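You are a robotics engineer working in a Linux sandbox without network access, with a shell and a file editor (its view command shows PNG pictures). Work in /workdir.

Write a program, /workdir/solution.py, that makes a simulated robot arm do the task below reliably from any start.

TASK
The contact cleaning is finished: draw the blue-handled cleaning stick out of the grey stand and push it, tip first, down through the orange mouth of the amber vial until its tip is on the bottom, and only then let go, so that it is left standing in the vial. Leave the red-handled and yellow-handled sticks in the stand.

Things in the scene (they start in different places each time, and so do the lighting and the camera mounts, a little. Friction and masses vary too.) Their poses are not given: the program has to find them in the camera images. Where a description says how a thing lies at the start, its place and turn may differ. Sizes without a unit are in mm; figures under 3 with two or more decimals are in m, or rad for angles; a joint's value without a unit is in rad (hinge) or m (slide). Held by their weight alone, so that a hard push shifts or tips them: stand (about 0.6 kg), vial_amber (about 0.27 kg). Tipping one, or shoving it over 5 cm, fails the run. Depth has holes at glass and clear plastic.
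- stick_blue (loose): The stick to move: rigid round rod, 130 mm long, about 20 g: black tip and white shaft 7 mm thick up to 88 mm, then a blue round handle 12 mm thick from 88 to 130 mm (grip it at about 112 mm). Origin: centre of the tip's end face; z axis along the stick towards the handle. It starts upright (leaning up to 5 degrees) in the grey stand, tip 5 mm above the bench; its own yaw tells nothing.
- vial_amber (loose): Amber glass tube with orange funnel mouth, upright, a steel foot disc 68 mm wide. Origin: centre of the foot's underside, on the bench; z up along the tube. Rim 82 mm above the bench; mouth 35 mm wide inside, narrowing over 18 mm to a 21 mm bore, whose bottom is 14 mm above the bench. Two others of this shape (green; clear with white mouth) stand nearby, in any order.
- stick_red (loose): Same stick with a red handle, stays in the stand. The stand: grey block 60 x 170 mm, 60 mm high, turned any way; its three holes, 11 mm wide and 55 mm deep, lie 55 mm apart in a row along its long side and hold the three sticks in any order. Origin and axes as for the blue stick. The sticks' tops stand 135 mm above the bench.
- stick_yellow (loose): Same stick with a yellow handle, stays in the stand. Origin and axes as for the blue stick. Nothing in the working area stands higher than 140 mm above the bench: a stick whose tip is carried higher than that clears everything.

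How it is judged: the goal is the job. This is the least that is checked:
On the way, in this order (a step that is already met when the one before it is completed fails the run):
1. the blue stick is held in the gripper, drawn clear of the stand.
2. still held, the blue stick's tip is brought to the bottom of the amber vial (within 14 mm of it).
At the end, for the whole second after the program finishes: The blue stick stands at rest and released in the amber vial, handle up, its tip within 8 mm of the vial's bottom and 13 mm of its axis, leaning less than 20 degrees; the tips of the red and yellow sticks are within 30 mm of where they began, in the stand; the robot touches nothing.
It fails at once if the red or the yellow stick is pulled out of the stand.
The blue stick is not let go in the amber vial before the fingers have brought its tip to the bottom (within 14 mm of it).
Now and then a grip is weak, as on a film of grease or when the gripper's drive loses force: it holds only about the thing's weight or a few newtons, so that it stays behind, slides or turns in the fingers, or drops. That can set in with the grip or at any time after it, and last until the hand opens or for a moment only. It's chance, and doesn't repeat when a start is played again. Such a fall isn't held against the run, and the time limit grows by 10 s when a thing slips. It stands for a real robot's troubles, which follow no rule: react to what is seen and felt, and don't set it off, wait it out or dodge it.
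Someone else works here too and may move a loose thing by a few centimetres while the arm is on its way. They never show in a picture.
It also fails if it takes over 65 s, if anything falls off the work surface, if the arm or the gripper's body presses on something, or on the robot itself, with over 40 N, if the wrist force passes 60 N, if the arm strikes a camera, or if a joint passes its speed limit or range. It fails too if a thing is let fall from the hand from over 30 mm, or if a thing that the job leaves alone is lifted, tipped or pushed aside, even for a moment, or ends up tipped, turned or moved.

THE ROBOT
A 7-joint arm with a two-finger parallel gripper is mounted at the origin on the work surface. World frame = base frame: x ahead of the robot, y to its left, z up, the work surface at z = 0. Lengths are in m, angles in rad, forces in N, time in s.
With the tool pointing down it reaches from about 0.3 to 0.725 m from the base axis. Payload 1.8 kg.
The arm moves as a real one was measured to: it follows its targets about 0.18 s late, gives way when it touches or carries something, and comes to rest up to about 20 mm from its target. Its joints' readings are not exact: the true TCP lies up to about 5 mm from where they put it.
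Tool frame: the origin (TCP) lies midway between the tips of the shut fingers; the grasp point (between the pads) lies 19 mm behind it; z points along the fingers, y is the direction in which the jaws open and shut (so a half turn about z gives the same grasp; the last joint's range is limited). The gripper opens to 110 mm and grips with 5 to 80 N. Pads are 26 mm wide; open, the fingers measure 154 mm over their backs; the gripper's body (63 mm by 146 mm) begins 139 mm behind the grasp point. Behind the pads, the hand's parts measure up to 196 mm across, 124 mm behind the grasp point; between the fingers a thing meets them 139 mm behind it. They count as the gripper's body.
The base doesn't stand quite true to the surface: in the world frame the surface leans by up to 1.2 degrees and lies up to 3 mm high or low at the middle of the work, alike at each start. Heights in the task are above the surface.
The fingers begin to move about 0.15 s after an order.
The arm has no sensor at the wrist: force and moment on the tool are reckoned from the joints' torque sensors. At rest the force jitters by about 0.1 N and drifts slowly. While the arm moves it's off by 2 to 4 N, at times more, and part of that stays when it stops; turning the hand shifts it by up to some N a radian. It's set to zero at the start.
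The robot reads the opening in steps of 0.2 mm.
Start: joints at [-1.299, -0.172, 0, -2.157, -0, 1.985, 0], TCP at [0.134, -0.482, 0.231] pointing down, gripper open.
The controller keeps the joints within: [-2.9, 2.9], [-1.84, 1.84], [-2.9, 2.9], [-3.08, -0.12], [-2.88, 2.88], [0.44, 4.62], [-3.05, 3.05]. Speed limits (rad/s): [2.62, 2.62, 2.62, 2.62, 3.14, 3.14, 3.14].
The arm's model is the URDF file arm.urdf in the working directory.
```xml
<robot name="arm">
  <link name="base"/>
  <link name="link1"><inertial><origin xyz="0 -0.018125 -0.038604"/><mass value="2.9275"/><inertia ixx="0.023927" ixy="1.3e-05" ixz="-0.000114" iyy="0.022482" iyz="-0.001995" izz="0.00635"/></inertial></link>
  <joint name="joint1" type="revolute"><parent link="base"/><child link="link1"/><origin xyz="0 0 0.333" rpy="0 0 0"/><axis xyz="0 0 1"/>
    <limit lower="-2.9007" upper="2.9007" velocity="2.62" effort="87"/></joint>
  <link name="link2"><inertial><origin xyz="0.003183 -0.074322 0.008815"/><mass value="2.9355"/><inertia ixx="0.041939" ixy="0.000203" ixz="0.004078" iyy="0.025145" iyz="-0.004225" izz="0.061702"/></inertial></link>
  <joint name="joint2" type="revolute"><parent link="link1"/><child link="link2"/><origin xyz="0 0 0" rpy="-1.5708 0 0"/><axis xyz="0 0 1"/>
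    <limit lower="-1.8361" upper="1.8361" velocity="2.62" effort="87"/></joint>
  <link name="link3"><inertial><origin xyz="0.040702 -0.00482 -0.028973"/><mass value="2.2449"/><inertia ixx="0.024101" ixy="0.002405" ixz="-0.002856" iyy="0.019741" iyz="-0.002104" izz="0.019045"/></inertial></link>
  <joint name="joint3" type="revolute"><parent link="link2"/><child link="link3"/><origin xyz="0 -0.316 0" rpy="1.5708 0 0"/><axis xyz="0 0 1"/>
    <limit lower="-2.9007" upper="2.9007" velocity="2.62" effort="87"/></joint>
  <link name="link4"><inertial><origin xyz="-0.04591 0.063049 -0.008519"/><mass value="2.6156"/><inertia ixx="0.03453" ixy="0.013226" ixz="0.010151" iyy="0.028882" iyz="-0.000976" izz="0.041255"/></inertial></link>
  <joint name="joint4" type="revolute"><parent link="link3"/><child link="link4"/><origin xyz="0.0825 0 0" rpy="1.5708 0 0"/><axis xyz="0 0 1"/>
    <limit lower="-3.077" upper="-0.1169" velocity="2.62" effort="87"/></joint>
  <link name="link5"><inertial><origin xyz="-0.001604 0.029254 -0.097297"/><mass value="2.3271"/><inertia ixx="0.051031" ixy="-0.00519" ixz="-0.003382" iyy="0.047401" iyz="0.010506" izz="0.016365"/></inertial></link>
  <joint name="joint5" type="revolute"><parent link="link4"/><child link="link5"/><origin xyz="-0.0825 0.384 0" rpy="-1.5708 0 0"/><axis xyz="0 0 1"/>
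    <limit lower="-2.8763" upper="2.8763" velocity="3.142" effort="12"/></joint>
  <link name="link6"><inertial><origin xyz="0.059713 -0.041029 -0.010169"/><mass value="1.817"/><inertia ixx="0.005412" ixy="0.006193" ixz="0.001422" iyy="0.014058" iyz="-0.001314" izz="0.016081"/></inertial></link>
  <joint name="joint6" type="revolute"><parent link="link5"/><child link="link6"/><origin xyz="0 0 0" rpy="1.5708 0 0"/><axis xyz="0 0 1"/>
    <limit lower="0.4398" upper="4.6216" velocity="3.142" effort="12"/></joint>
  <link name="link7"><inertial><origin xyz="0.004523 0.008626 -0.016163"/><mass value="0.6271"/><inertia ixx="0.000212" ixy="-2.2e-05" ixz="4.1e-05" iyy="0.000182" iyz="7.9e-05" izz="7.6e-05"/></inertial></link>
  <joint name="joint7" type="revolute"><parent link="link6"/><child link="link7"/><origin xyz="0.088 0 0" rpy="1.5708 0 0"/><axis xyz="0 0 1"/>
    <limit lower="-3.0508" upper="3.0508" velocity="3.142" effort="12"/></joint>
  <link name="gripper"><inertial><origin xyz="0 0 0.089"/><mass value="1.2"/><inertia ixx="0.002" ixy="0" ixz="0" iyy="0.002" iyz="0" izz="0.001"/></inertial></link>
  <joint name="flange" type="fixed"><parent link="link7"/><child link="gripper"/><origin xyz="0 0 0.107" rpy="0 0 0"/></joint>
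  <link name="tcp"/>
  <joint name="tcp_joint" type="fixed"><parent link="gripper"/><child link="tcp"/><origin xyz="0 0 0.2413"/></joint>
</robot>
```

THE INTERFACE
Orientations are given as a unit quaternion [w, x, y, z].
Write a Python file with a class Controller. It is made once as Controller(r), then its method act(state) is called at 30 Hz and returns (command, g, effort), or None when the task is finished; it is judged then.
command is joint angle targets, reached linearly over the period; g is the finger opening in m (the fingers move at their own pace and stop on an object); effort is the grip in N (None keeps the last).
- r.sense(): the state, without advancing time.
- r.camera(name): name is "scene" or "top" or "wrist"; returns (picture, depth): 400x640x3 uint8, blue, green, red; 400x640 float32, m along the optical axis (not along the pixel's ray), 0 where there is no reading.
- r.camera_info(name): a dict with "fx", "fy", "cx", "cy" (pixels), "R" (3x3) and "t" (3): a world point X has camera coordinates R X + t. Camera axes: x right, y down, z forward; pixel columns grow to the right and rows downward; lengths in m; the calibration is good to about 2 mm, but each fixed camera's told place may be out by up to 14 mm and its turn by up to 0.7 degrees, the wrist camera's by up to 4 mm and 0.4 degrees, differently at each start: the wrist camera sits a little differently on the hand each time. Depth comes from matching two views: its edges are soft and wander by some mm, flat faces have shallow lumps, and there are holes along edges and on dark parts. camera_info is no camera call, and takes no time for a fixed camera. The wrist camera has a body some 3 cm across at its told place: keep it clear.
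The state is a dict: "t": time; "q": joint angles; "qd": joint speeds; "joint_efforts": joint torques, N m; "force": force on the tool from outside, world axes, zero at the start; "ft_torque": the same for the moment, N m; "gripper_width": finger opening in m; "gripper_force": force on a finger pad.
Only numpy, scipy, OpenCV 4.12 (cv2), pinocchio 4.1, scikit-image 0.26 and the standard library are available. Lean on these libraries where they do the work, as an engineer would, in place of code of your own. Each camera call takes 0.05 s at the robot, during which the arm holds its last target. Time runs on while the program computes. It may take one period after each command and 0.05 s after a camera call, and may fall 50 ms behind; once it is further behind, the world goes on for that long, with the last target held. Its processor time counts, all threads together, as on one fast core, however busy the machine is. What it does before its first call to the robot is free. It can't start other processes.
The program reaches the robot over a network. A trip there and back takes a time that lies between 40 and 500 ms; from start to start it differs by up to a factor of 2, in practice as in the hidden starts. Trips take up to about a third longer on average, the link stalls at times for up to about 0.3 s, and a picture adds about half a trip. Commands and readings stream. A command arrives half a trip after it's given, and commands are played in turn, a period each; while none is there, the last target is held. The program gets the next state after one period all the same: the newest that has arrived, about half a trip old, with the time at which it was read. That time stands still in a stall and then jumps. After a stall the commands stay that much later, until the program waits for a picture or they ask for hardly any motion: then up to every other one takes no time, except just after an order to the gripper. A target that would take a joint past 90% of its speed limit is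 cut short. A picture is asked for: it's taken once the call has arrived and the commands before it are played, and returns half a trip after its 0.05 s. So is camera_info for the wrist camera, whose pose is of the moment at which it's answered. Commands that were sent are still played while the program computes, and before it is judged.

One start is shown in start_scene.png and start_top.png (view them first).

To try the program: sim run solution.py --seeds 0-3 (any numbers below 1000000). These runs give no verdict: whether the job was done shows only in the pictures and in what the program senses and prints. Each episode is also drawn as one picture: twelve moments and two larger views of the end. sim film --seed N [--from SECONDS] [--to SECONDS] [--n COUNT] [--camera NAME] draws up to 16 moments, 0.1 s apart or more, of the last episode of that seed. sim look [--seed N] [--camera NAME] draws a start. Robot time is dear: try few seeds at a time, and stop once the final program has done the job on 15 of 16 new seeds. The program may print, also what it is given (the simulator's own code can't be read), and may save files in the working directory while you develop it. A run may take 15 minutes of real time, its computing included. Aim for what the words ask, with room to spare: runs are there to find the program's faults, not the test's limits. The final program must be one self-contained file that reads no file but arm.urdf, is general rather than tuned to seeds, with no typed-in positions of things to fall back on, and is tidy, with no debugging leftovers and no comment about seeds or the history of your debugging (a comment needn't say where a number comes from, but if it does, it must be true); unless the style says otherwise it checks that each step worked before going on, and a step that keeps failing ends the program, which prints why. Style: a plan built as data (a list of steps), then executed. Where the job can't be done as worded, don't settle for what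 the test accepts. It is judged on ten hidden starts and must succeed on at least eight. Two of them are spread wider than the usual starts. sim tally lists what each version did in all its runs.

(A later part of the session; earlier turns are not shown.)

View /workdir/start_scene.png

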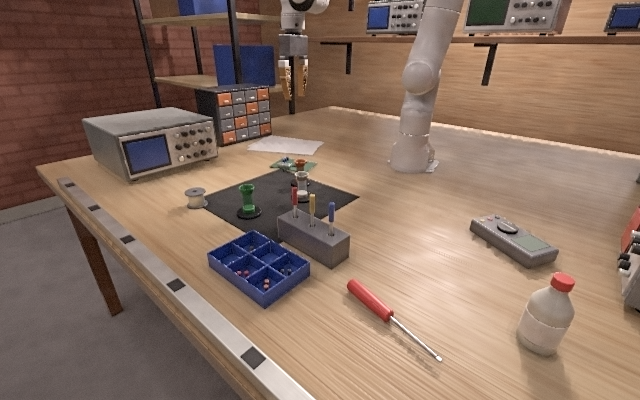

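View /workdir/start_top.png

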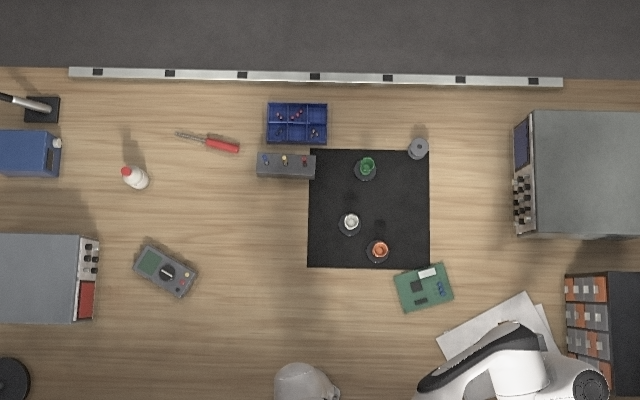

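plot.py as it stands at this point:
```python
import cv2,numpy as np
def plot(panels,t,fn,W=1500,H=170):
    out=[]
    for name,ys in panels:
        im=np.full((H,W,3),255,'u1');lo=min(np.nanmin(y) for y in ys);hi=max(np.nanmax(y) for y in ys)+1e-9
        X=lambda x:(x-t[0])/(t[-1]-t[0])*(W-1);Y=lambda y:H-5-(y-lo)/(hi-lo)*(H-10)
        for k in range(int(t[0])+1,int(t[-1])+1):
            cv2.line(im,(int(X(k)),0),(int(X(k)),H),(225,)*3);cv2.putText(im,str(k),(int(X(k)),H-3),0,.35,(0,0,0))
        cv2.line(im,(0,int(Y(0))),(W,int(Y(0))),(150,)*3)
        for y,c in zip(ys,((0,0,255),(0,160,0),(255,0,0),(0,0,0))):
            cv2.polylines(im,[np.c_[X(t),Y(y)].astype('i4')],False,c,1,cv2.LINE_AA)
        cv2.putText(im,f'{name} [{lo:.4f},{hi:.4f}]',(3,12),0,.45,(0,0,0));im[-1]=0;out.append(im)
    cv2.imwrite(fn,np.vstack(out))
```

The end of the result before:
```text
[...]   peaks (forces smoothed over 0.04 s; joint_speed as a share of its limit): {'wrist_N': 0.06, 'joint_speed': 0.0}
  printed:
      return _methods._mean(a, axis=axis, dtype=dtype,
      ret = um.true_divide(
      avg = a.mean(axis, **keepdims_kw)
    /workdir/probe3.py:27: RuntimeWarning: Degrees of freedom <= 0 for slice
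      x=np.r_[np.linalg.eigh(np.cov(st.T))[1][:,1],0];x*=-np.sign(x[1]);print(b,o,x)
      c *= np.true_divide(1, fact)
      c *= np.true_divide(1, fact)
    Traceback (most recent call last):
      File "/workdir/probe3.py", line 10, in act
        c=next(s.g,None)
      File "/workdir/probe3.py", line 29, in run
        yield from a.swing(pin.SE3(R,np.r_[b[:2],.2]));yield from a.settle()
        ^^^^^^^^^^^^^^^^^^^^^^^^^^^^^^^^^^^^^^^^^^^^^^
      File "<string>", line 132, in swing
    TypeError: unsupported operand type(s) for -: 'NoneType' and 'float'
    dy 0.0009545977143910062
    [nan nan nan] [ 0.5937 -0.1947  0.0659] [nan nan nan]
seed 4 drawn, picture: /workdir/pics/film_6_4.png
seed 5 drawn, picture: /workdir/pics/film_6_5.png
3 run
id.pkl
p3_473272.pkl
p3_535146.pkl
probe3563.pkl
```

```bash
cd /workdir; cat > v3.py <<'E'
import pickle,sys,cv2,numpy as np,glob
exec(open('motion.py').read())
from plot import plot
a=Arm()
log,sh=pickle.load(open(sys.argv[1],'rb'))
def cloud(s):
    i=s['i'];v,u=np.mgrid[:400,:640];d=s['d'];P=np.dstack([(u-i['cx'])/i['fx']*d,(v-i['cy'])/i['fy']*d,d]);return (P-i['t'])@i['R']
rows=[]
for s in sh[3:]:
    if s['n']!='wrist':continue
    T=a.fk(s['st']['q']);z=((cloud(s)-T.translation)@T.rotation)[...,2]
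    d=cv2.applyColorMap(np.clip((z+.05)/.2*255,0,255).astype('u1'),cv2.COLORMAP_TURBO);d[s['d']==0]=0
    rows.append(np.hstack([cv2.resize(x[120:320,235:355],None,fx=2.5,fy=2.5,interpolation=0) for x in(s['im'],d)]));cv2.putText(rows[-1],s['tag'],(0,20),0,.7,(0,0,255))
while len(rows)%3:rows.append(rows[0]*0)
cv2.imwrite('m.png',np.vstack([np.hstack(rows[i:i+3]) for i in range(0,len(rows),3)]))
P=[]
for f in sys.argv[1:]:
  log,sh=pickle.load(open(f,'rb'))
  t=np.array([l[0]['t'] for l in log]);p=np.array([a.fk(l[0]['q']).translation for l in log]);r=np.array([a.fk(l[2]).translation for l in log]);f=np.array([l[0]['force'] for l in log])
  e=np.clip(p-np.roll(r,6,0),-.006,.006)
  plot([('e',list(e.T)),('z',[p[:,2],r[:,2]]),('f',list(f.T)),('g',[np.array([l[0]['gripper_force'] for l in log]),np.array([l[0]['gripper_width']*1e3 for l in log]).clip(0,40)])],t,'m0.png');P.append(cv2.imread('m0.png'))
cv2.imwrite('m0.png',np.vstack(P))
E
python3 v3.py d/p3_535146.pkl d/p3_473272.pkl
```

View /workdir/m.png

View /workdir/m0.png

View /workdir/pics/film_6_5.png

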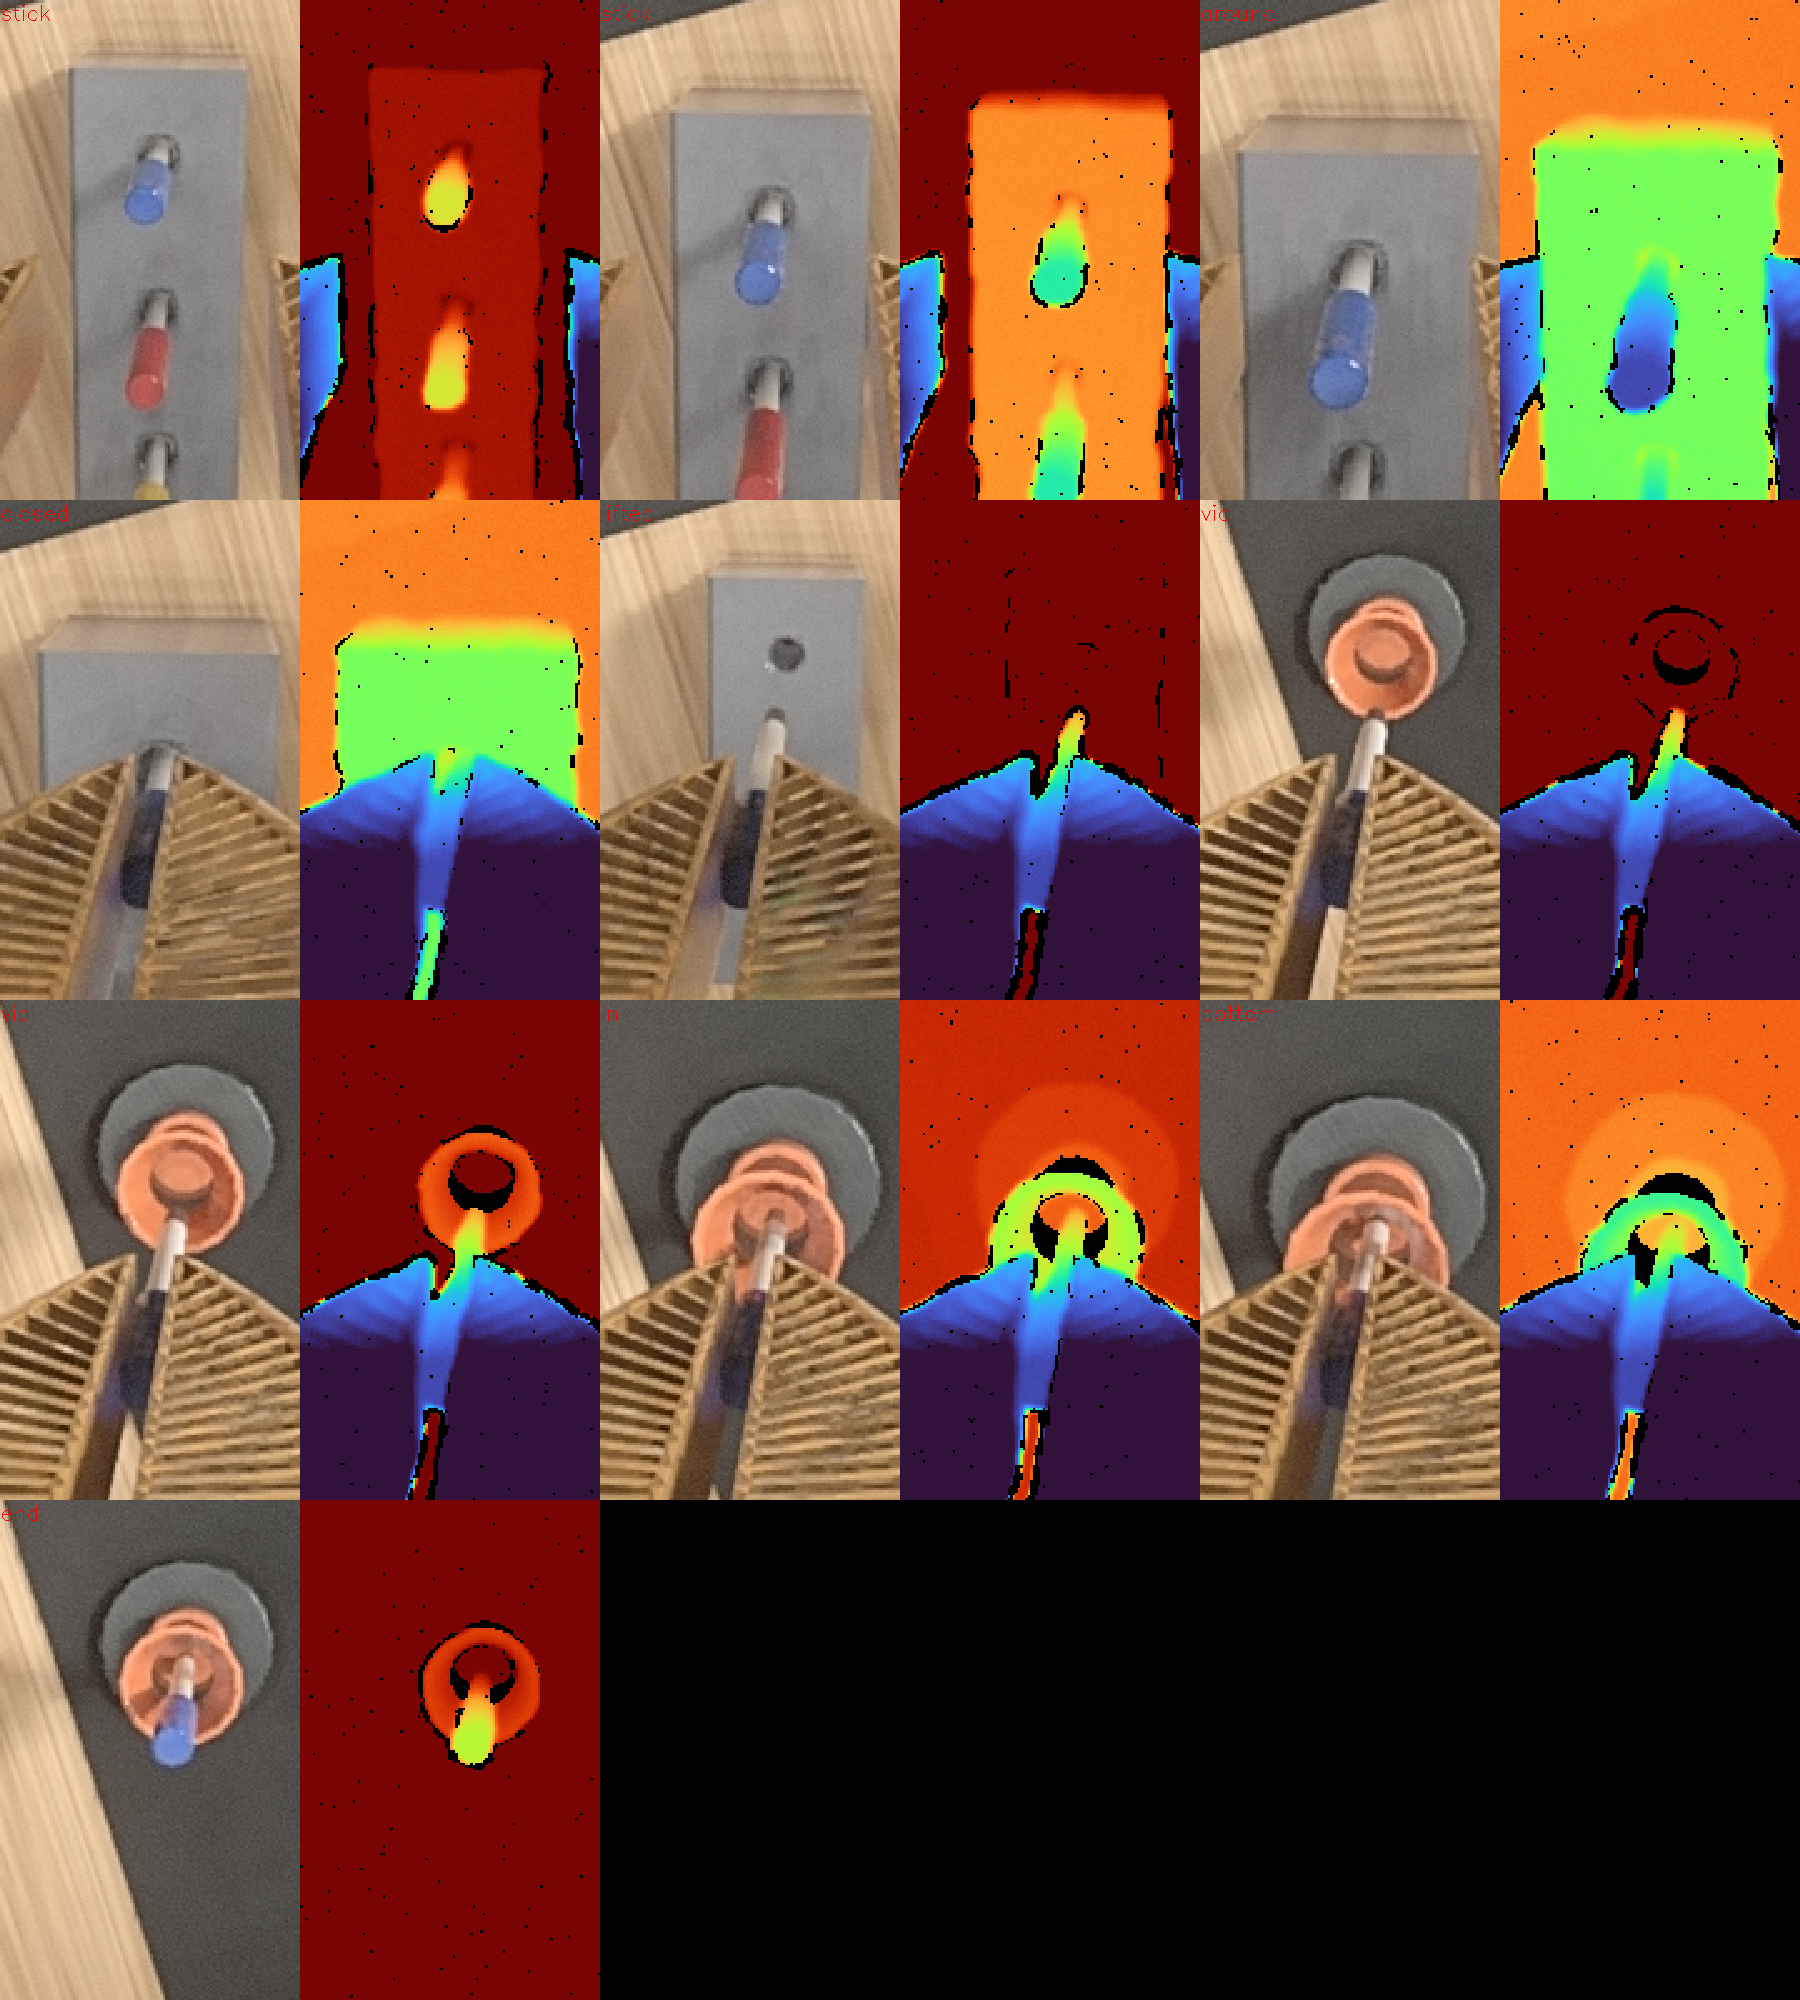

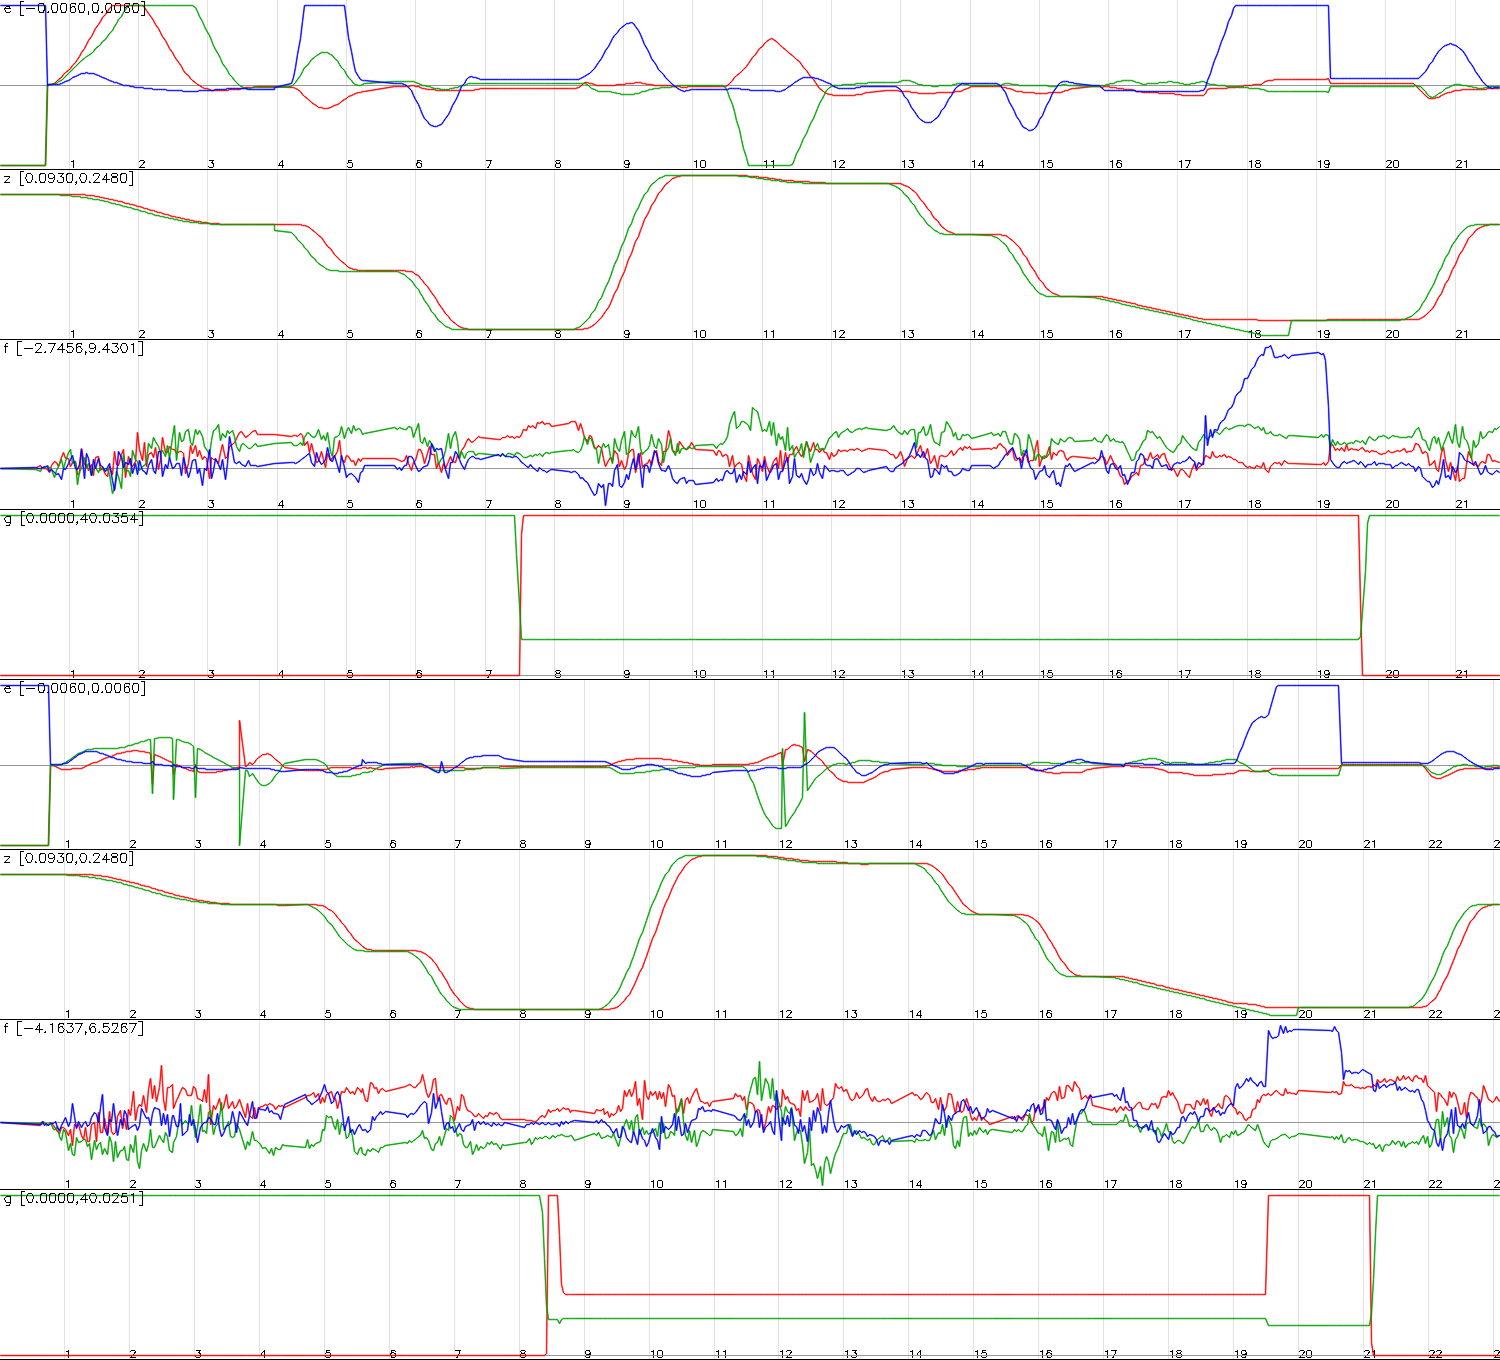

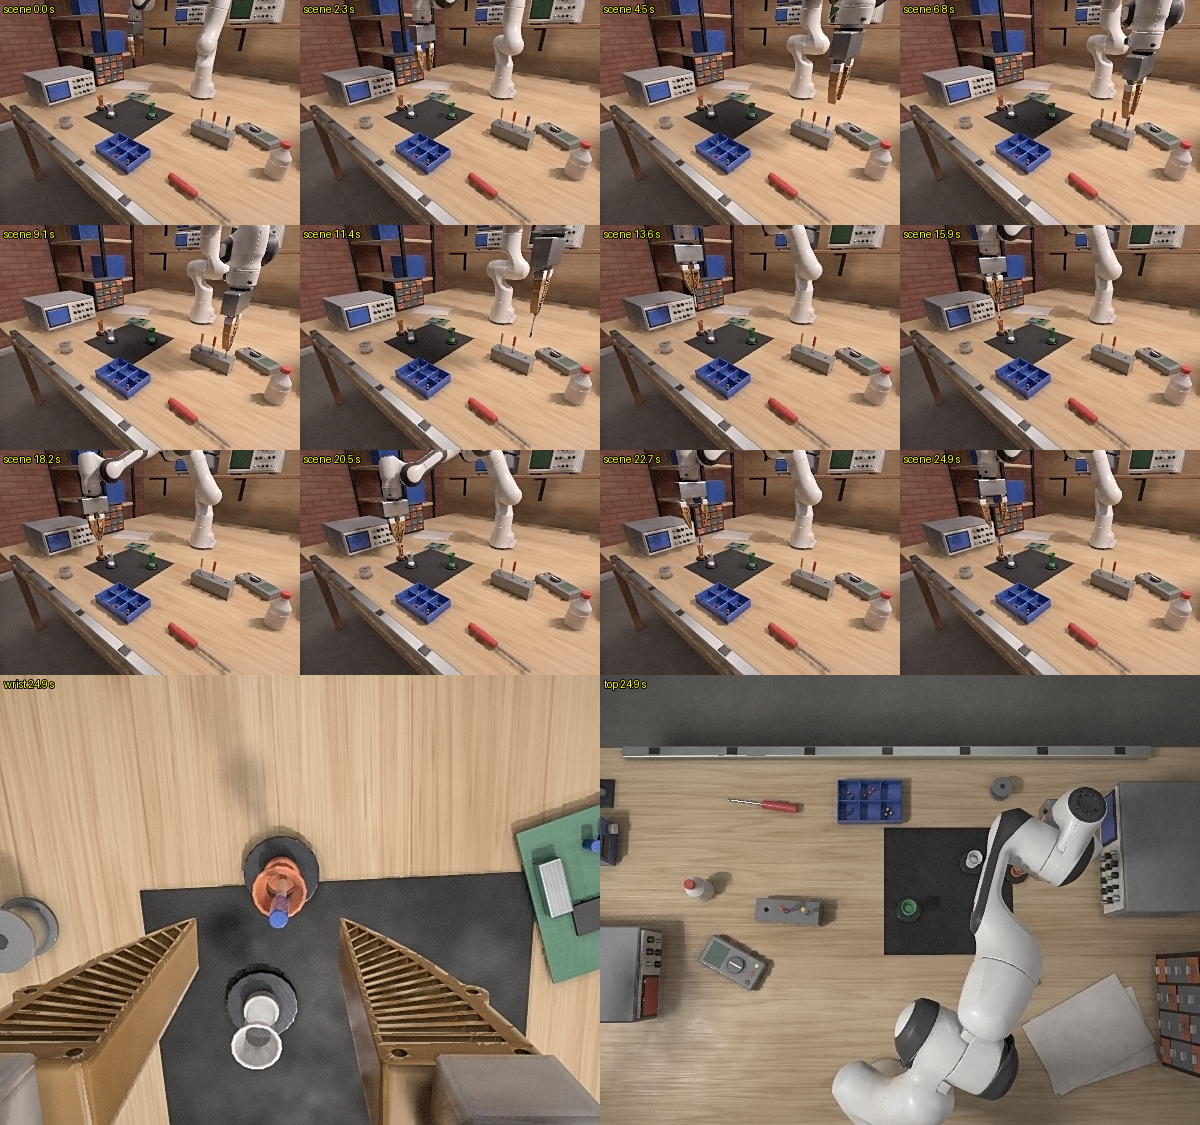

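```bash
cd /workdir; cat > v4.py <<'E'
import pickle,sys,cv2,numpy as np,glob
exec(open('motion.py').read())
a=Arm()
def cloud(s):
    i=s['i'];v,u=np.mgrid[:400,:640];d=s['d'];P=np.dstack([(u-i['cx'])/i['fx']*d,(v-i['cy'])/i['fy']*d,d]);return (P-i['t'])@i['R']
out=[]
for f,dy in zip(sys.argv[1:],(-.16,.92)):
  log,sh=pickle.load(open(f,'rb'));rows=[]
  for s in sh[4:]:
    if s['n']!='wrist':continue
    T=a.fk(s['st']['q']);P=((cloud(s)-T.translation)@T.rotation)*1e3
    m=(s['d']>0)&(np.abs(P[...,1]-dy)<2)&(np.abs(P[...,0])<25)
    im=np.full((900,200,3),(150,255,150),'u1')
    for g in range(0,900,40):im[g]=(120,200,120)
    for g in range(20,200,40):im[:,g]=(120,200,120)
    for p,c in zip(P[m],s['im'][m]):cv2.circle(im,(int(100+p[0]*4),int(240+p[2]*4)),2,c.tolist(),-1)
    cv2.putText(im,s['tag'],(0,20),0,.7,(0,0,255));rows.append(im)
  out.append(np.hstack(rows))
cv2.imwrite('m.png',np.vstack(out))
E
python3 v4.py d/p3_535146.pkl d/p3_473272.pkl
```

View /workdir/m.png

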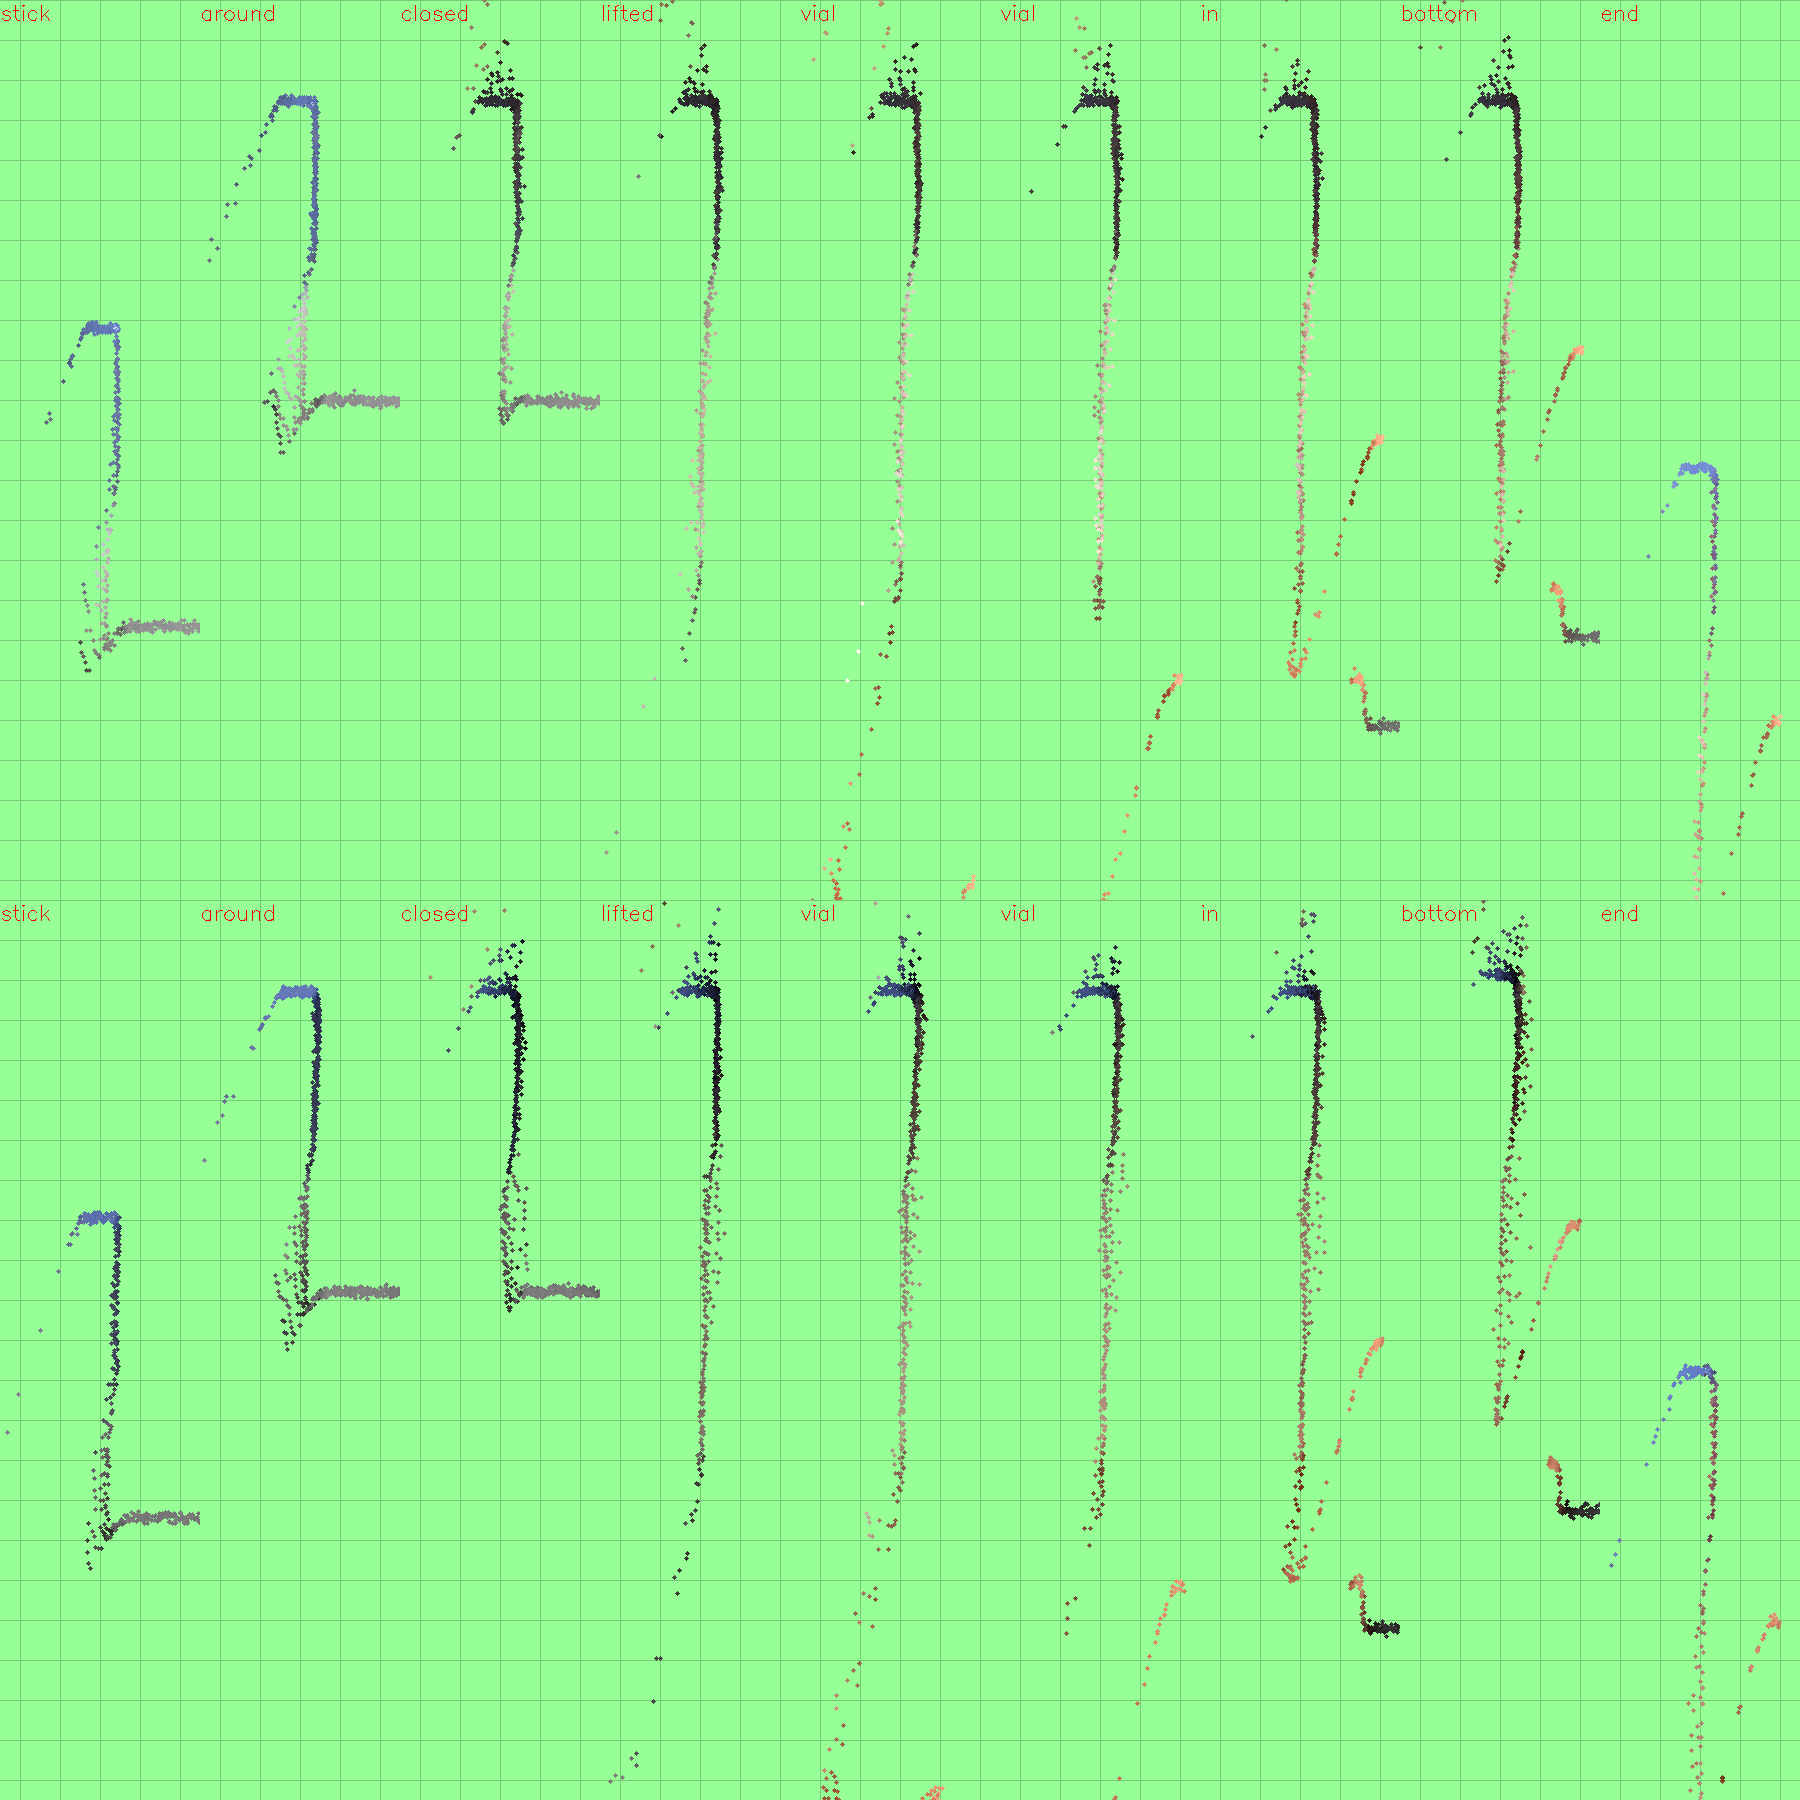

